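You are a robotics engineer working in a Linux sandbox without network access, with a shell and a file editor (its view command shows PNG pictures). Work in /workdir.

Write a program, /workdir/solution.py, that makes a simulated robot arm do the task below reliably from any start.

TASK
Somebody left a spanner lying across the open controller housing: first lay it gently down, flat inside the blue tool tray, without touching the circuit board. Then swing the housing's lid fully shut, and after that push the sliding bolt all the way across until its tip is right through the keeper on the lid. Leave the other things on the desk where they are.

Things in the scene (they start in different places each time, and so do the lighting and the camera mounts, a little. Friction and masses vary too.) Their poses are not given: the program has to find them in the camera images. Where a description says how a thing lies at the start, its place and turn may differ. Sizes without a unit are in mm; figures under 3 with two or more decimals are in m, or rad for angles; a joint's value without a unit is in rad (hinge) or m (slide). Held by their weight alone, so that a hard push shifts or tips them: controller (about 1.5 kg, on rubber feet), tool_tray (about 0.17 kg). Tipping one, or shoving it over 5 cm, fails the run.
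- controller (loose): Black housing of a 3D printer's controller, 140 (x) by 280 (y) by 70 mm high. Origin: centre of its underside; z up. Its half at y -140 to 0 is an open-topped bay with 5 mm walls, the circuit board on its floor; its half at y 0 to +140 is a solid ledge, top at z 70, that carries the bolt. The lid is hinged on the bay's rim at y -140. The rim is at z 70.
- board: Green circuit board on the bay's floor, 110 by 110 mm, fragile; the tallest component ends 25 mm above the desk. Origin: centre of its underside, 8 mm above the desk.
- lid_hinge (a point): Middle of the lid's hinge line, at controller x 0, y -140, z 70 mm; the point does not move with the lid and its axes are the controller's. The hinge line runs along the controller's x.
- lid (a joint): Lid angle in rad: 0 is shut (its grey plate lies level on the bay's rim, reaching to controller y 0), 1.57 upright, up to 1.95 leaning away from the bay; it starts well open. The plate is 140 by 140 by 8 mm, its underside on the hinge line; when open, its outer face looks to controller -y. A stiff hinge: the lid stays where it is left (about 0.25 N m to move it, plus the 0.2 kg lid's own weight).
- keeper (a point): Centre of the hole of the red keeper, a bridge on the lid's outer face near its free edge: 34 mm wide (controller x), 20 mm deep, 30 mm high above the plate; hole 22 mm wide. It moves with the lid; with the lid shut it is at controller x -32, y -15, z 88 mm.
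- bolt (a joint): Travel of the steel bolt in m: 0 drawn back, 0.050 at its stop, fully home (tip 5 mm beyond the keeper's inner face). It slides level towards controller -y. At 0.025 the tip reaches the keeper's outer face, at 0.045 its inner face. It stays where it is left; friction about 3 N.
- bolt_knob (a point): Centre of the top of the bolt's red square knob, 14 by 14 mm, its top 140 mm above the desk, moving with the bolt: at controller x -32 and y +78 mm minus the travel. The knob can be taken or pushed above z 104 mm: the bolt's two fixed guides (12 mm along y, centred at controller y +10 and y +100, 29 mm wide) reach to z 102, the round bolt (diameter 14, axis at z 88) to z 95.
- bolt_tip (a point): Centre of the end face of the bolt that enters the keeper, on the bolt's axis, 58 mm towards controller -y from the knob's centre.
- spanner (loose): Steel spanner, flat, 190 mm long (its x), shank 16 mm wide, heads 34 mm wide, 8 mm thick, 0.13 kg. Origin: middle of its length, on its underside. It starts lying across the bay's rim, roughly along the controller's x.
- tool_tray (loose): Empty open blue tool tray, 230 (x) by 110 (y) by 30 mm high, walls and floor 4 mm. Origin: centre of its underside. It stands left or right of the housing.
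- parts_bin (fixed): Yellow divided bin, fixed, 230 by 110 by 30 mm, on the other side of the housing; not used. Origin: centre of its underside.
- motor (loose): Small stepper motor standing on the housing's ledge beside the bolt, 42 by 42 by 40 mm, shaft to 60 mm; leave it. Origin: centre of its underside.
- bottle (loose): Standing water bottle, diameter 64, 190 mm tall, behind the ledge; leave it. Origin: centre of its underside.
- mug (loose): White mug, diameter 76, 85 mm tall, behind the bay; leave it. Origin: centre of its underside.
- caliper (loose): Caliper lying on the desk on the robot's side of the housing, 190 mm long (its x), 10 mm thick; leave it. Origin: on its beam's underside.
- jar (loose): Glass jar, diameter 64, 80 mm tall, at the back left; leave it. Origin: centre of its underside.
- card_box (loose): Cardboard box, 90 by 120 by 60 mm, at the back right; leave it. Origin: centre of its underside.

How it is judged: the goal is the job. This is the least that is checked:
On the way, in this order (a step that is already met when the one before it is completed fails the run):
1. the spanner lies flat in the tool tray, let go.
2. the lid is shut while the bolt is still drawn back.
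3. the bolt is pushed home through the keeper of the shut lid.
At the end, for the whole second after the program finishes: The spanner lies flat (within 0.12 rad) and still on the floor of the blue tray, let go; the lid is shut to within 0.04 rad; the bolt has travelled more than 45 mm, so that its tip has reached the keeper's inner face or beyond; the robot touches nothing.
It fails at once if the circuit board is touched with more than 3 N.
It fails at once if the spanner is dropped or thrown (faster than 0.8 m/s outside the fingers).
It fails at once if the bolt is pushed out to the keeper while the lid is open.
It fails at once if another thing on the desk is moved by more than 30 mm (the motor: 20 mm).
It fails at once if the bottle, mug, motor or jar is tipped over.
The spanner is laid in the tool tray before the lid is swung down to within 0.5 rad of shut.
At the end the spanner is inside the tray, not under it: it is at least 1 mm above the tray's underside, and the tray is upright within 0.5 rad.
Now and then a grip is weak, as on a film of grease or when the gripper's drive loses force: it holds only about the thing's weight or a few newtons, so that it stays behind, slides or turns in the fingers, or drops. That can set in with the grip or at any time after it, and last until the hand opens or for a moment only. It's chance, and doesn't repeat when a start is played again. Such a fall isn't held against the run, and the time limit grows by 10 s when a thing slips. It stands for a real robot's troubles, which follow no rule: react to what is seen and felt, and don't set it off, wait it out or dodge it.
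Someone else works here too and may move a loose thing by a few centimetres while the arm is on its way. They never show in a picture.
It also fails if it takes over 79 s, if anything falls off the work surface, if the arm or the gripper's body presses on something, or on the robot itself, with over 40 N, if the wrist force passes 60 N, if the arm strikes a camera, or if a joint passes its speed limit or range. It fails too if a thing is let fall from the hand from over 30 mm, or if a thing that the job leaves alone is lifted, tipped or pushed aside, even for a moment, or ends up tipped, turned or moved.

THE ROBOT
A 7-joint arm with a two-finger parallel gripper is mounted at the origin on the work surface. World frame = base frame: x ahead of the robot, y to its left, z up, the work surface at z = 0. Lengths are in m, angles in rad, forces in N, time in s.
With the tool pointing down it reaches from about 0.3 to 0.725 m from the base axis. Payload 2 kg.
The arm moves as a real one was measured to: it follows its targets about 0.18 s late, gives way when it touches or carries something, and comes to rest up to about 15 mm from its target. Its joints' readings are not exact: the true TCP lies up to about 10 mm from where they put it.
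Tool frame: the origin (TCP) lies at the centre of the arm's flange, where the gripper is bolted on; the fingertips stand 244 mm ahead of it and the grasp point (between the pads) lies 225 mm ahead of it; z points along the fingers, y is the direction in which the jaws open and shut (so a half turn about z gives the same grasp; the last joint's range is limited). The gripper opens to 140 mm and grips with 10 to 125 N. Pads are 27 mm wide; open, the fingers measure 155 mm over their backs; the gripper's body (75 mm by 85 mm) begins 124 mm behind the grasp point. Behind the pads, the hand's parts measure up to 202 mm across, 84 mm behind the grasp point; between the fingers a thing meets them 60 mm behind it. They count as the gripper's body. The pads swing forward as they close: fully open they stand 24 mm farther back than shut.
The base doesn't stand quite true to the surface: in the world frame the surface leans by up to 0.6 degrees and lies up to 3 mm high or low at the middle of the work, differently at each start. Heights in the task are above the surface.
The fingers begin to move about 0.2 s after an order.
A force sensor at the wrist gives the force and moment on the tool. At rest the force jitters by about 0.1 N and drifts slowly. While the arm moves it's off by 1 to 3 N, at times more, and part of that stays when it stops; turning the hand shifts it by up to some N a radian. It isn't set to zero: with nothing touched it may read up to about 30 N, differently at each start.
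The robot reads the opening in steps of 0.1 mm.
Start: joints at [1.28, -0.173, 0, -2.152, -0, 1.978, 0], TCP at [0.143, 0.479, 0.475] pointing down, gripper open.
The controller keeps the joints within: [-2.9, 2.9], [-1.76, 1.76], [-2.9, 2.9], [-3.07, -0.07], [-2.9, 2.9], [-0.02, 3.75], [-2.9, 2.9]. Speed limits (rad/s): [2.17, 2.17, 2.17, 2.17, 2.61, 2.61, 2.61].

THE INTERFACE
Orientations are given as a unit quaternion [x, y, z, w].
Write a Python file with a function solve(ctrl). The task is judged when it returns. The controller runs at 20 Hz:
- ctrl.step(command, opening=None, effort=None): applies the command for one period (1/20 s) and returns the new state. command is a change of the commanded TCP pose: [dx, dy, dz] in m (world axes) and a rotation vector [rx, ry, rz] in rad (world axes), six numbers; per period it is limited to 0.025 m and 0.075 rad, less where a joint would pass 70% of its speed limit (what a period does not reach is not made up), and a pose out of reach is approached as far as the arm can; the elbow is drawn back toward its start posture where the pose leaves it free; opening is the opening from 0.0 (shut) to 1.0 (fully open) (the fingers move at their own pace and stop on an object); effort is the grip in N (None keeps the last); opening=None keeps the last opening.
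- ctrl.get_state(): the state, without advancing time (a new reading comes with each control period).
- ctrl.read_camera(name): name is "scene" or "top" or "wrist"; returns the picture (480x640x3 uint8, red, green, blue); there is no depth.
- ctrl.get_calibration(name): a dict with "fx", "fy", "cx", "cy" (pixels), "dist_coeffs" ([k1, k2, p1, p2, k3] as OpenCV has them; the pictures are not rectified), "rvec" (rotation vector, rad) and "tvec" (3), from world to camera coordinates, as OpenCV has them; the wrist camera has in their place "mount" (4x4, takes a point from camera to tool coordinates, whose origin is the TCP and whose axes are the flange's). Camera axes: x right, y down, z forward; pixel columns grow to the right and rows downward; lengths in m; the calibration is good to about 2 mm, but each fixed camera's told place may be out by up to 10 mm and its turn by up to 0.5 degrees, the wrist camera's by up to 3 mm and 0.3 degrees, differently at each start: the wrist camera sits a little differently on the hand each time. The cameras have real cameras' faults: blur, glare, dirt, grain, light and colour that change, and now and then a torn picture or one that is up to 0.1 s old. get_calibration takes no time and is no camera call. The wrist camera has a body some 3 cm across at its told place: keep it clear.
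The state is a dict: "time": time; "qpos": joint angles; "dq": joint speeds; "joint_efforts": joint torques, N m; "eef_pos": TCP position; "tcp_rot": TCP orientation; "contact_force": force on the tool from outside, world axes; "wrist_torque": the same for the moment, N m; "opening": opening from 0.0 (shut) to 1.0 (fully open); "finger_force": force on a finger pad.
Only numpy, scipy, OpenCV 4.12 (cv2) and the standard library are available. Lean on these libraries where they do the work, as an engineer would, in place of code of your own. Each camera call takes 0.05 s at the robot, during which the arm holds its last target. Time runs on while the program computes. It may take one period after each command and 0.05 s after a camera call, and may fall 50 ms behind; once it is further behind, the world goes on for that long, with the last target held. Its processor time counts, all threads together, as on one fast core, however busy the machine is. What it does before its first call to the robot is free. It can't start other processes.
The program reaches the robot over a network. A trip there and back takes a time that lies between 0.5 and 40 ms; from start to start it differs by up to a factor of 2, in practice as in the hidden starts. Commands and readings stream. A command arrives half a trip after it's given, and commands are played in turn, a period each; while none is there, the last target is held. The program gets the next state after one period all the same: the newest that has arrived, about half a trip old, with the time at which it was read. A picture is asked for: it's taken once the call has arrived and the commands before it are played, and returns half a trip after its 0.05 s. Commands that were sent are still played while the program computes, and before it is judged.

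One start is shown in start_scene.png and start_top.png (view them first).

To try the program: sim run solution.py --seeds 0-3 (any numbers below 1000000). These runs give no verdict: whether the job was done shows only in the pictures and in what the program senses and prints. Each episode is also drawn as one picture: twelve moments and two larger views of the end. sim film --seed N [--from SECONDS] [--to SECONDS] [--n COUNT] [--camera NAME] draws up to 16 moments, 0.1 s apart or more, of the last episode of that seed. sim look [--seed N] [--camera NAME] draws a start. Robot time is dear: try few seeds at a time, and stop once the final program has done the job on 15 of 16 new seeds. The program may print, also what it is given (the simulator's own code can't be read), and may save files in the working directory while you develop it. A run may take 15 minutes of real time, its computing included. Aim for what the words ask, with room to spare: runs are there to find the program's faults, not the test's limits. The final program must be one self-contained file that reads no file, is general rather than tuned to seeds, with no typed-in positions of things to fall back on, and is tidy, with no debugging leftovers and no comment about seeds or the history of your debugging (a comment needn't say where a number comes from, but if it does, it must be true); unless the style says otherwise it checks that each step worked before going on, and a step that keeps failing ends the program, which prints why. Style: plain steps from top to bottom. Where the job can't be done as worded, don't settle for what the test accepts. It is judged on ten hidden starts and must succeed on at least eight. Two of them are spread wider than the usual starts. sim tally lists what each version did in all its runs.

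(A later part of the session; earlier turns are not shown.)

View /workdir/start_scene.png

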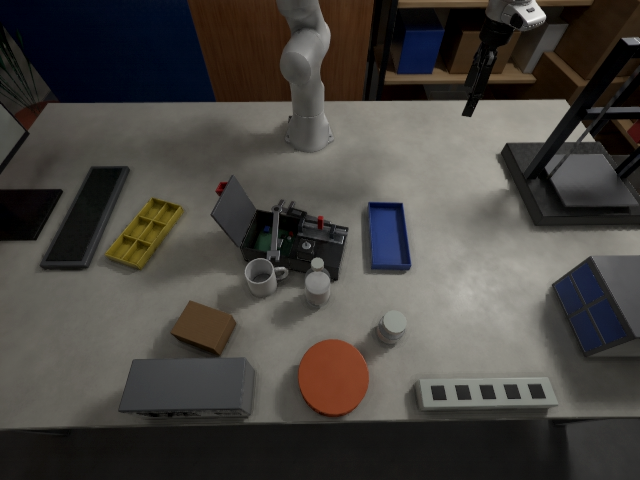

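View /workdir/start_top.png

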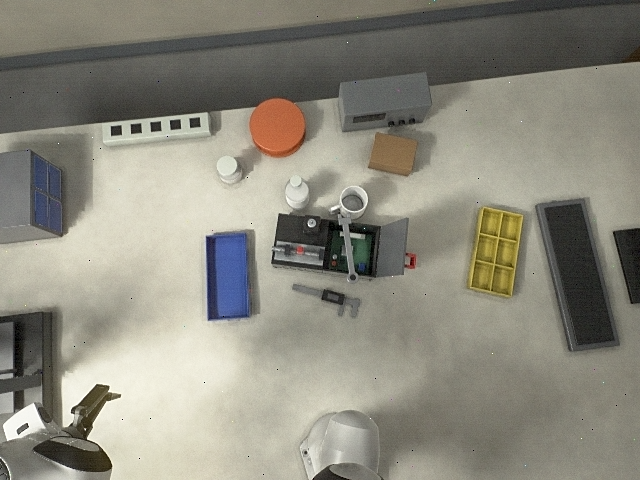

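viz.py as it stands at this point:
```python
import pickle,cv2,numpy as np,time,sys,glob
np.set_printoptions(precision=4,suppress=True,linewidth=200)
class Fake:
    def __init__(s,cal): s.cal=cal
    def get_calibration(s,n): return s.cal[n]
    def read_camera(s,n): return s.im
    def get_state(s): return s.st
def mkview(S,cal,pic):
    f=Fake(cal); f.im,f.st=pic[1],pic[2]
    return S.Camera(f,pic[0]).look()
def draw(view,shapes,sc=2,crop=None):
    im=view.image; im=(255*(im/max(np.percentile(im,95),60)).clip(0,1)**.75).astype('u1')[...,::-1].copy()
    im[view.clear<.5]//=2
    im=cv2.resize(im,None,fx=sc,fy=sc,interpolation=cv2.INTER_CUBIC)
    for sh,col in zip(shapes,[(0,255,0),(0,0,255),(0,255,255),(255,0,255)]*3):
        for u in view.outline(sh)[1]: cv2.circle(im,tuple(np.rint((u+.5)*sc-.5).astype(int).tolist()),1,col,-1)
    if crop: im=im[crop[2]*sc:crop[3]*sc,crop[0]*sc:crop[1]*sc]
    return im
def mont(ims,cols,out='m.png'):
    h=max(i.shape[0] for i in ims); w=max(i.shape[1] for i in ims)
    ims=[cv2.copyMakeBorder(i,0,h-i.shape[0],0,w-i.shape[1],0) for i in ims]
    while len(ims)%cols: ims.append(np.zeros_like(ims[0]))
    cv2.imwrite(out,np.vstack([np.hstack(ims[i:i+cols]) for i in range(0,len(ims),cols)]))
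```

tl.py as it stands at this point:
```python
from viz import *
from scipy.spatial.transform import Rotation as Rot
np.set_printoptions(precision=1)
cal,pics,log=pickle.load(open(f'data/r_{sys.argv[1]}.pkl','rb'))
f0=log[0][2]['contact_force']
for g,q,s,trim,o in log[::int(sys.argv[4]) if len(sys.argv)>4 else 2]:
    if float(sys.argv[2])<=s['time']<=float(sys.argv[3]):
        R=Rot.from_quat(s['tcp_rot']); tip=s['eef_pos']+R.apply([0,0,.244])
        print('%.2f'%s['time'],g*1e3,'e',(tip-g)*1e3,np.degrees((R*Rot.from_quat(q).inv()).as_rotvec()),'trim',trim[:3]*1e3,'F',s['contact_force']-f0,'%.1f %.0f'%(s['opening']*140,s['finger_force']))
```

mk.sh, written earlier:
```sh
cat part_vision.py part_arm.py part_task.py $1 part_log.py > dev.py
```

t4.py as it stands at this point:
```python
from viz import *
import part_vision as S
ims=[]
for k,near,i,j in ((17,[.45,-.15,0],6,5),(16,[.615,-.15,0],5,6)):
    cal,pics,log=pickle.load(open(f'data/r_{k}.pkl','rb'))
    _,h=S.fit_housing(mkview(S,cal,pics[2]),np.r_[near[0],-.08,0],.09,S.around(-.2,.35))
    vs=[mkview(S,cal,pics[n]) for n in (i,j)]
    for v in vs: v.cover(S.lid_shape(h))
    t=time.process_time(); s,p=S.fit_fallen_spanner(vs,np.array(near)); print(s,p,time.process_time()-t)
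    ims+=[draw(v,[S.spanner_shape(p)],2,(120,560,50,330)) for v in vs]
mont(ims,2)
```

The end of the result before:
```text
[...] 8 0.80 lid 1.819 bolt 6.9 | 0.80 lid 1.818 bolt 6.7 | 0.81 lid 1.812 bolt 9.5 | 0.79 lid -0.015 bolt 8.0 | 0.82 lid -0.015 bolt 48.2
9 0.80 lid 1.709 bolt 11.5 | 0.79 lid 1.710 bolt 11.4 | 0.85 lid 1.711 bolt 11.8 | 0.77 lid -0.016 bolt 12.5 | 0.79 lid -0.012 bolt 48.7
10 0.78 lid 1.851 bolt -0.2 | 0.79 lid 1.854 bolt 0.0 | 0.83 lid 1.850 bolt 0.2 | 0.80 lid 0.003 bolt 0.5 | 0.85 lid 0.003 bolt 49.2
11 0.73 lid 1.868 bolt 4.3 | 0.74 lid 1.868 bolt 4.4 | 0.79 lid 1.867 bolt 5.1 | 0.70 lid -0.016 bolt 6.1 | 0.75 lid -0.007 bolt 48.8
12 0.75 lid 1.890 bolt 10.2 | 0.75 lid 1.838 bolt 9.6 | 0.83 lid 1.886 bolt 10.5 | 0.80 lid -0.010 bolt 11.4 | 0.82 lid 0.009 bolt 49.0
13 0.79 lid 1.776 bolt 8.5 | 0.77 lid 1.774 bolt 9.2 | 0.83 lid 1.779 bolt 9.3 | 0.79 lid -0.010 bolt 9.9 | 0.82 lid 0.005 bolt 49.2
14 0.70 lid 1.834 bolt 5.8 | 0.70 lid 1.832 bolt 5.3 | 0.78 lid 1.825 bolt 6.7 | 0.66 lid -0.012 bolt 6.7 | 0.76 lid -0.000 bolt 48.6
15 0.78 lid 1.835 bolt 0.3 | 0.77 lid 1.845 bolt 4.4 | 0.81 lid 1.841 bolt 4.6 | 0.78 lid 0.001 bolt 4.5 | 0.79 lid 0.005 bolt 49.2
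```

```bash
cd /workdir; sh mk.sh; sim run dev.py --seeds 43,53,54,68,76 2>&1 | grep -v "in the fingers\|in the tray 0"
```

```text
seed 43: ran (40.44 s, 1.02 s of it while the program computed)
  peaks (forces smoothed over 0.04 s; joint_speed as a share of its limit): {'wrist_N': 7.47, 'joint_speed': 0.37}
  printed:
    0.37 see housing 0.715 [ 0.4913 -0.0534  0.0001 -0.1456  0.0003 -0.0002  1.7465  0.0027]
    0.65 see tray 0.7309 [ 0.4771 -0.3094  0.0002 -0.0178  0.      0.    ]
    4.16 see housing 0.8004 [ 0.4976 -0.0692  0.0034 -0.1611 -0.0116 -0.0029  1.7396  0.0015]
    4.29 see spanner 0.774 [ 0.4801 -0.142   0.074  -0.2233  0.      0.    ]
    6.26 see spanner 0.9148 [ 0.4814 -0.1353  0.0742 -0.1969  0.      0.    ]
    8.06 height error 0.0026 [-0.1969  0.      3.1416]
    10.96 grip 0.0127 [ 0.0017 -0.0005 -0.0018]
    14.32 see tray 0.9781 [ 0.4749 -0.3199  0.0056 -0.0251  0.      0.    ]
    14.39 held -0.0017 0.0 [-0.0017 -0.0005 -0.0003]
    15.81 see tray 0.9792 [ 0.4773 -0.3175  0.0062 -0.0207  0.      0.    ]
    17.51 laid True [-0.0003 -0.0007  0.0026] [-0.0207  0.     -3.024 ]
    19.93 see tray 0.9759 [ 0.4755 -0.3246  0.0061 -0.0219  0.      0.    ]
    19.99 ends [-0.0961  0.0014  0.      0.0939 -0.0009  0.    ]
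    22.82 see housing 0.8439 [ 0.4951 -0.0693  0.0009 -0.1606 -0.0062 -0.0092  1.7359  0.0021]
    28.22 pressed True [0.0001 0.0008 0.0054]
    30.65 see housing 0.779 [ 0.4985 -0.0656  0.005  -0.1565 -0.0106 -0.007  -0.0046  0.0032]
    34.20 knob [0.0005 0.003  0.    ]
    36.80 pushed True -0.0002
    39.13 see housing 0.825 [ 0.4981 -0.0665  0.0066 -0.1562 -0.008  -0.0086 -0.0114  0.0486]
    Done: the spanner is in the tray, the lid is shut and the bolt is home.
    log 26
seed 53: ran (41.75 s, 1.14 s of it while the program computed)
  peaks (forces smoothed over 0.04 s; joint_speed as a share of its limit): {'wrist_N': 7.03, 'joint_speed': 0.47}
  printed:
    0.38 see housing 0.714 [ 0.5201 -0.0272 -0.0063  0.7768 -0.002   0.0006  1.8961  0.0094]
    0.66 see tray 0.8551 [ 0.3726  0.3892 -0.0009  0.0816  0.      0.    ]
    4.03 see housing 0.7288 [ 0.5264 -0.0331  0.0025  0.7642  0.0049 -0.0023  1.8825  0.0048]
    4.16 see spanner 0.8472 [ 0.5807 -0.0856  0.0728  1.0019  0.      0.    ]
    6.17 see spanner 0.9387 [ 0.5805 -0.0788  0.0728  1.0116  0.      0.    ]
    7.87 height error 0.0038 [1.0116 0.     3.1416]
    10.72 grip 0.0128 [ 0.0004 -0.0008 -0.0024]
    14.78 see tray 0.8567 [0.3881 0.3958 0.0051 0.0712 0.     0.    ]
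    14.84 held 0.0023 0.0 [0.0022 0.0003 0.0003]
    15.86 see tray 0.9719 [0.3869 0.3988 0.004  0.0748 0.     0.    ]
    17.61 laid True [ 0.0011 -0.0002  0.0023] [0.0748 0.     3.1416]
    19.92 see tray 0.9679 [0.3883 0.3955 0.0056 0.0716 0.     0.    ]
    19.98 ends [-0.0927 -0.0005  0.      0.0973 -0.0005  0.    ]
    23.63 see housing 0.7259 [ 0.5251 -0.0324 -0.0022  0.7571  0.003   0.      1.8368  0.0044]
    29.63 pressed True [-0.0016 -0.0008  0.0086]
    31.93 see housing 0.7556 [ 0.5283 -0.0292  0.0011  0.7707 -0.0046 -0.0008 -0.01    0.0059]
    35.67 knob [-0.0022  0.0022 -0.0001]
    38.23 pushed True -0.0014
    40.45 see housing 0.7848 [ 0.5278 -0.0295  0.0028  0.7715 -0.0026 -0.0025 -0.0093  0.0484]
    Done: the spanner is in the tray, the lid is shut and the bolt is home.
    log 28
seed 54: ran (41.33 s, 1.08 s of it while the program computed)
  peaks (forces smoothed over 0.04 s; joint_speed as a share of its limit): {'wrist_N': 7.07, 'joint_speed': 0.46}; upsets: ['tool_tray was moved 30 mm at 14.4 s']
  printed:
    0.41 see housing 0.7053 [ 0.5739 -0.1021  0.0003 -0.3102  0.0029 -0.0004  1.8523  0.0006]
    0.70 see tray 0.9172 [ 0.5786  0.4258 -0.0003 -0.1426  0.      0.    ]
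    4.38 see housing 0.7903 [ 0.5688 -0.1114 -0.0031 -0.3268 -0.0036 -0.0025  1.8473 -0.0001]
    4.51 see spanner 0.8189 [ 0.5404 -0.1679  0.0677 -0.1317  0.      0.    ]
    6.47 see spanner 0.854 [ 0.543  -0.1618  0.0678 -0.1113  0.      0.    ]
    8.07 height error 0.0053 [-0.1113  0.      3.1416]
    10.93 grip 0.0128 [ 0.0009 -0.0002 -0.0022]
    15.19 see tray 0.9679 [ 0.563   0.4015  0.0055 -0.161   0.      0.    ]
    15.25 held 0.0009 0.0 [ 0.0007 -0.0019  0.0003]
    16.26 see tray 0.9732 [ 0.5604  0.4042  0.0047 -0.1543  0.      0.    ]
    17.96 laid True [ 0.0003 -0.0002  0.0019] [-0.1543  0.      3.1416]
    20.02 see tray 0.9662 [ 0.5611  0.4012  0.0051 -0.1558  0.      0.    ]
    20.08 ends [-0.0932 -0.0001  0.0002  0.0968 -0.0007  0.0002]
    24.05 see housing 0.8429 [ 0.5682 -0.1121 -0.0049 -0.3278 -0.0031 -0.0097  1.8478  0.0008]
    29.80 pressed True [-0.0006 -0.0004  0.0076]
    32.26 see housing 0.8311 [ 0.5704 -0.1093 -0.0006 -0.3248 -0.0047 -0.0083 -0.0048  0.0011]
    35.46 knob [ 0.0014  0.0043 -0.0001]
    37.51 pushed True -0.0009
    40.03 see housing 0.8302 [ 0.5705 -0.1095  0.0002 -0.3246 -0.0068 -0.0068 -0.0088  0.0483]
    Done: the spanner is in the tray, the lid is shut and the bolt is home.
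    log 27
seed 68: ran (39.88 s, 1.14 s of it while the program computed)
  peaks (forces smoothed over 0.04 s; joint_speed as a share of its limit): {'wrist_N': 7.08, 'joint_speed': 0.58}; upsets: ['tool_tray was moved 26 mm at 6.0 s']
  printed:
    0.37 see housing 0.7035 [ 0.5102 -0.0913 -0.0004 -0.5662  0.0004  0.0004  1.7525  0.0033]
    0.63 see tray 0.7687 [ 0.4101 -0.3558  0.0007  0.0626  0.      0.    ]
    4.19 see housing 0.7711 [ 0.4986 -0.1105  0.003  -0.5772 -0.0176 -0.0004  1.7438  0.0004]
    4.33 see spanner 0.7778 [ 0.4511 -0.1626  0.0733 -0.4878  0.      0.    ]
    6.35 see spanner 0.7905 [ 0.4514 -0.1576  0.0732 -0.4947  0.      0.    ]
    8.15 height error 0.0014 [-0.4947  0.      3.1416]
    11.10 grip 0.0127 [ 0.0027  0.0006 -0.0014]
    14.52 see tray 0.9728 [ 0.4023 -0.3434  0.0062  0.0824  0.      0.    ]
    14.58 held -0.0038 0.0 [-0.0037 -0.0007 -0.    ]
    16.00 see tray 0.9782 [ 0.4034 -0.3412  0.0049  0.0863  0.      0.    ]
    17.90 laid True [ 0.0004 -0.0002  0.0004] [ 0.0863  0.     -3.0645]
    20.32 see tray 0.9711 [ 0.4007 -0.3441  0.0051  0.0824  0.      0.    ]
    20.43 ends [-0.0946 -0.001  -0.0001  0.0954 -0.0003 -0.0001]
    23.25 see housing 0.809 [ 0.4955 -0.1107  0.0003 -0.5743 -0.0145 -0.0068  1.7406  0.0036]
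    28.85 pressed True [0.0008 0.001  0.0041]
    30.89 see housing 0.7825 [ 0.4986 -0.1073  0.0039 -0.5756 -0.0116 -0.0057  0.0056  0.004 ]
    34.54 knob [0.0011 0.0016 0.0001]
    36.49 pushed True -0.0008
    38.58 see housing 0.8011 [ 0.4993 -0.1075  0.0034 -0.5692 -0.0126 -0.0036  0.0051  0.0489]
    Done: the spanner is in the tray, the lid is shut and the bolt is home.
    log 25
seed 76: ran (41.88 s, 0.97 s of it while the program computed)
  peaks (forces smoothed over 0.04 s; joint_speed as a share of its limit): {'wrist_N': 7.0, 'joint_speed': 0.33}; upsets: ['tool_tray was moved 20 mm at 14.0 s']
  printed:
    0.24 see housing 0.581 [ 0.6513 -0.0477 -0.0018 -0.2501  0.0012  0.0004  1.8871  0.0104]
    0.48 see tray 0.8657 [ 0.5744  0.3001 -0.0017  0.197   0.      0.    ]
    4.30 see housing 0.7831 [ 0.6553 -0.0725  0.0038 -0.2643 -0.0071 -0.0033  1.9057  0.009 ]
    4.44 see spanner 0.7989 [ 0.6312 -0.1405  0.0744 -0.5438  0.      0.    ]
    6.51 see spanner 0.8966 [ 0.6316 -0.136   0.0746 -0.53    0.      0.    ]
    8.21 height error 0.0027 [-0.53    0.      3.1416]
    11.06 grip 0.0128 [ 0.0014  0.0004 -0.0022]
    15.18 see tray 0.8169 [0.6014 0.295  0.0057 0.1795 0.     0.    ]
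    15.24 held -0.0021 0.0 [-0.0019 -0.0012  0.    ]
    16.56 see tray 0.9741 [0.5992 0.2958 0.0045 0.1813 0.     0.    ]
    18.21 laid True [ 0.0006 -0.0006  0.0015] [0.1813 0.     3.1416]
    20.78 see tray 0.9666 [0.6025 0.2945 0.0072 0.1807 0.     0.    ]
    20.84 ends [-0.0937 -0.0032  0.0003  0.0963 -0.0035  0.0003]
    24.36 see housing 0.7674 [ 0.6555 -0.0735  0.0016 -0.2648 -0.0095 -0.0072  1.9006  0.0101]
    30.26 pressed True [-0.0004  0.      0.0053]
    32.63 see housing 0.7062 [ 0.6583 -0.0707  0.0044 -0.2516 -0.0071 -0.0018 -0.0183  0.0094]
    36.28 knob [ 0.0009  0.0036 -0.0001]
    37.98 pushed True -0.0023
    40.58 see housing 0.7241 [ 0.6579 -0.0707  0.0045 -0.2517 -0.0087 -0.0042 -0.0113  0.0482]
    Done: the spanner is in the tray, the lid is shut and the bolt is home.
    log 29
seed 43 drawn, picture: /workdir/pics/film_33_43.png
seed 53 drawn, picture: /workdir/pics/film_33_53.png
seed 54 drawn, picture: /workdir/pics/film_33_54.png
seed 68 drawn, picture: /workdir/pics/film_33_68.png
seed 76 drawn, picture: /workdir/pics/film_33_76.png
5 run
```

View /workdir/pics/film_33_43.png

```bash
cd /workdir; cat > t7.py <<'E'
from viz import *
from scipy.spatial.transform import Rotation as Rot
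W=1900; rows=[]
for k in map(int,sys.argv[1:]):
    cal,pics,log=pickle.load(open(f'data/r_{k}.pkl','rb'))
    t=np.array([l[2]['time'] for l in log]); F=np.array([l[2]['contact_force'] for l in log]); F-=F[0]
    z=np.array([(l[2]['eef_pos']+Rot.from_quat(l[2]['tcp_rot']).apply([0,0,.244]))[2] for l in log])
    ff=np.array([l[2]['finger_force'] for l in log]); print(k,'min ff',np.sort(ff[ff>0])[:4])
    im=np.full((220,W,3),255,'u1'); X=t/42*W
    for y in (-5,0,5): cv2.line(im,(0,130-y*11),(W,130-y*11),(200,200,200))
    for j,c in enumerate([(0,0,255),(0,160,0),(255,0,0)]): cv2.polylines(im,[np.int32(np.c_[X,130-F[:,j]*11])],False,c)
    cv2.polylines(im,[np.int32(np.c_[X,215-z*700])],False,(0,0,0)); cv2.putText(im,str(k),(5,20),0,.7,(0,0,0),2)
    rows.append(im)
cv2.imwrite('m.png',np.vstack(rows))
E
python3 t7.py 25 26 27 28 29 14; python3 tl.py 29 37.3 38.3 1
```

View /workdir/m.png

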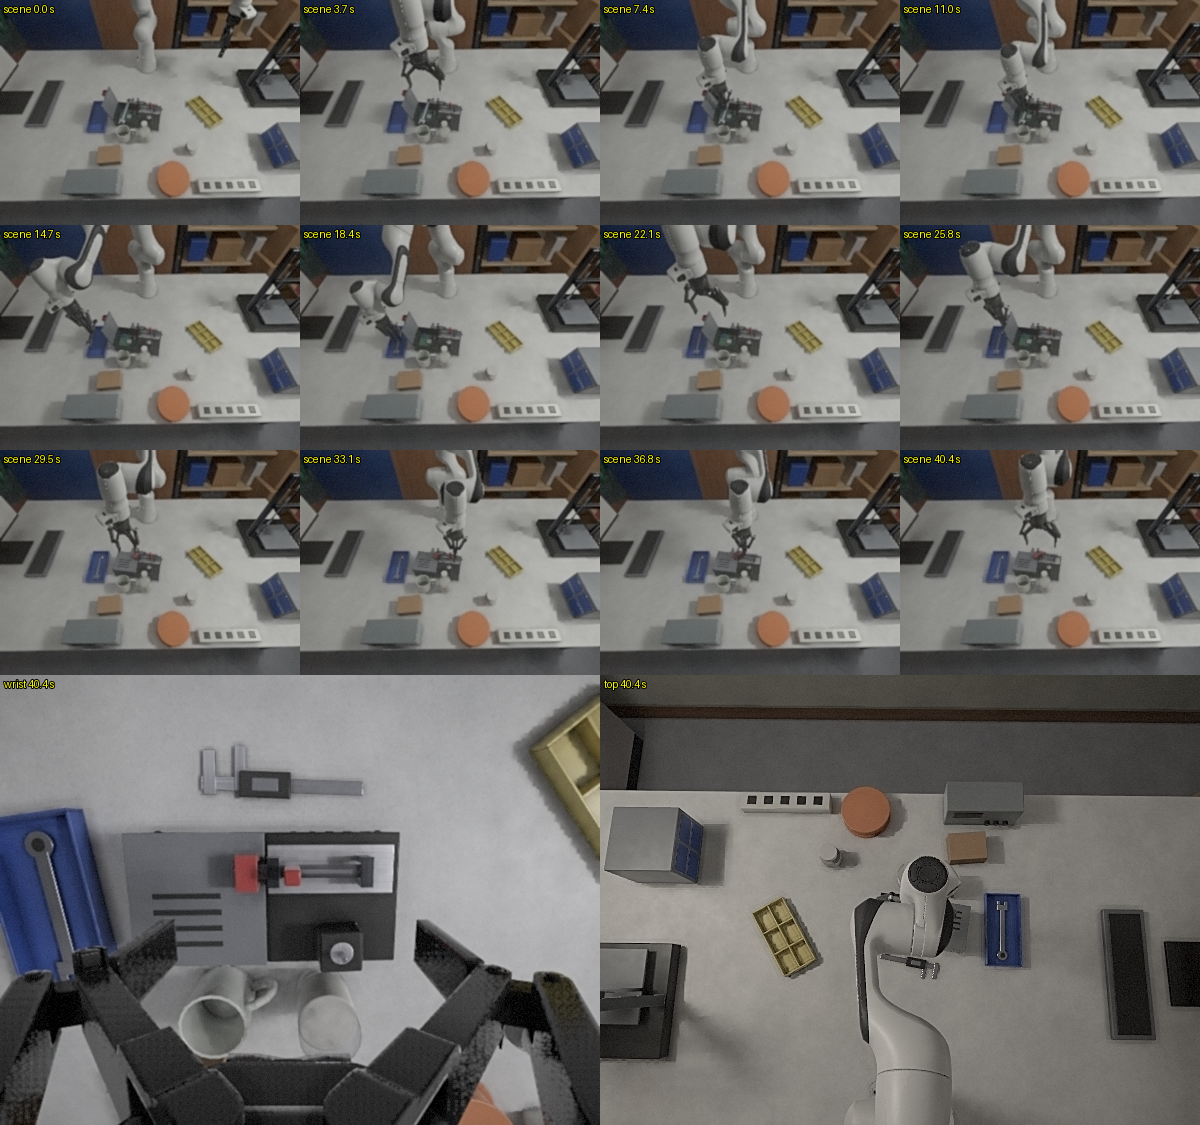

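```text
25 min ff [0.0006 0.0401 0.2419 0.4474]
26 min ff [0.1679 0.2401 0.26   0.2693]
27 min ff [0.1692 0.1828 0.4803 0.5236]
28 min ff [0.     0.1176 0.1848 0.2981]
29 min ff [0.0082 0.1839 0.612  0.6126]
14 min ff [0.0004 0.0375 0.2881 0.5637]
37.33 [639.  -13.8 126. ] e [ 3.6 10.4  0.2] [-0.2  0.  -0. ] trim [-13.1  -1.    3. ] F [ 3.3  2.  -1.5] -0.0 2
37.38 [638.5 -15.5 126. ] e [ 3.4 10.5  0.3] [-0.2  0.  -0. ] trim [-13.2  -1.    3. ] F [ 3.4  2.7 -1.8] -0.0 2
37.43 [638.1 -17.2 126. ] e [ 3.2 10.6  0.4] [-0.2  0.  -0. ] trim [-13.2  -1.    3. ] F [ 3.2  2.6 -2.1] -0.0 2
37.48 [637.9 -18.1 126. ] e [2.9 9.9 0.4] [-0.2  0.  -0. ] trim [-13.3  -0.9   2.9] F [ 3.5  2.7 -1.6] -0.0 2
37.53 [637.6 -18.9 126. ] e [2.8 9.1 0.4] [-0.1  0.   0. ] trim [-13.3  -0.9   2.8] F [ 3.2  3.  -1.4] -0.0 2
37.58 [637.4 -19.8 126. ] e [2.6 8.4 0.4] [-0.1  0.  -0. ] trim [-13.4  -0.9   2.8] F [ 3.2  2.1 -1.1] -0.0 2
37.63 [637.2 -20.7 126. ] e [2.4 8.  0.4] [-0.1 -0.  -0. ] trim [-13.4  -0.9   2.7] F [ 3.3  2.5 -1.1] -0.0 2
37.68 [637.  -21.5 126. ] e [2.3 7.6 0.4] [-0.1 -0.  -0. ] trim [-13.4  -0.9   2.6] F [ 3.3  2.6 -1.5] -0.0 2
37.73 [636.7 -22.4 126. ] e [2.3 7.4 0.4] [-0.1 -0.  -0. ] trim [-13.5  -0.9   2.6] F [ 3.5  2.7 -1.2] -0.0 2
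37.78 [636.5 -23.3 126. ] e [2.4 7.9 0.4] [-0. -0. -0.] trim [-13.5  -0.9   2.5] F [ 3.6  3.8 -1. ] -0.0 2
37.83 [636.3 -24.2 126. ] e [2.6 8.8 0.4] [ 0.1 -0.1 -0. ] trim [-13.6  -0.8   2.5] F [ 3.7  3.6 -1.7] -0.0 2
37.88 [636.1 -25.  126. ] e [2.8 9.7 0.4] [ 0.1 -0.1  0. ] trim [-13.6  -0.8   2.4] F [ 3.5  3.8 -1.1] -0.0 2
37.93 [635.8 -25.9 126.1] e [ 3.  10.5  0.4] [ 0.2 -0.1  0. ] trim [-13.6  -0.8   2.3] F [ 3.6  3.7 -1.2] -0.0 2
37.98 [635.6 -26.8 126.1] e [ 3.3 11.4  0.4] [ 0.2 -0.1  0. ] trim [-13.7  -0.8   2.3] F [ 4.1  4.4 -1. ] -0.0 2
38.03 [638.7 -14.6 126. ] e [ 0.1 -0.8  0.4] [ 0.2 -0.1  0. ] trim [-13.7  -0.8   2.2] F [ 3.7  4.5 -1.1] -0.0 3
38.08 [639.3 -12.6 126. ] e [-0.4 -2.8  0.4] [ 0.2 -0.1  0. ] trim [-13.7  -0.8   2.1] F [ 3.8  4.1 -1.2] -0.0 3
38.13 [640.1  -9.4 126. ] e [-1.2 -5.5  0.5] [ 0.2 -0.1  0.1] trim [-13.6  -0.8   2.1] F [1.8 1.3 0.3] -0.0 1
38.18 [640.8  -6.7 126. ] e [-2.2 -7.8  0.4] [ 0.2 -0.1  0.1] trim [-13.5  -0.8   2. ] F [-0.   0.   0.2] -0.0 0
38.23 [641.4  -4.4 126. ] e [-3.4 -9.8  0.2] [ 0.2 -0.   0.1] trim [-13.3  -0.8   1.9] F [-0.2 -0.2  0.1] -0.0 0
38.28 [642.1  -1.5 126. ] e [ -4.6 -11.9   0.1] [0.2 0.  0.2] trim [-13.   -0.6   1.9] F [-0.1 -0.4  0.2] -0.0 0
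```

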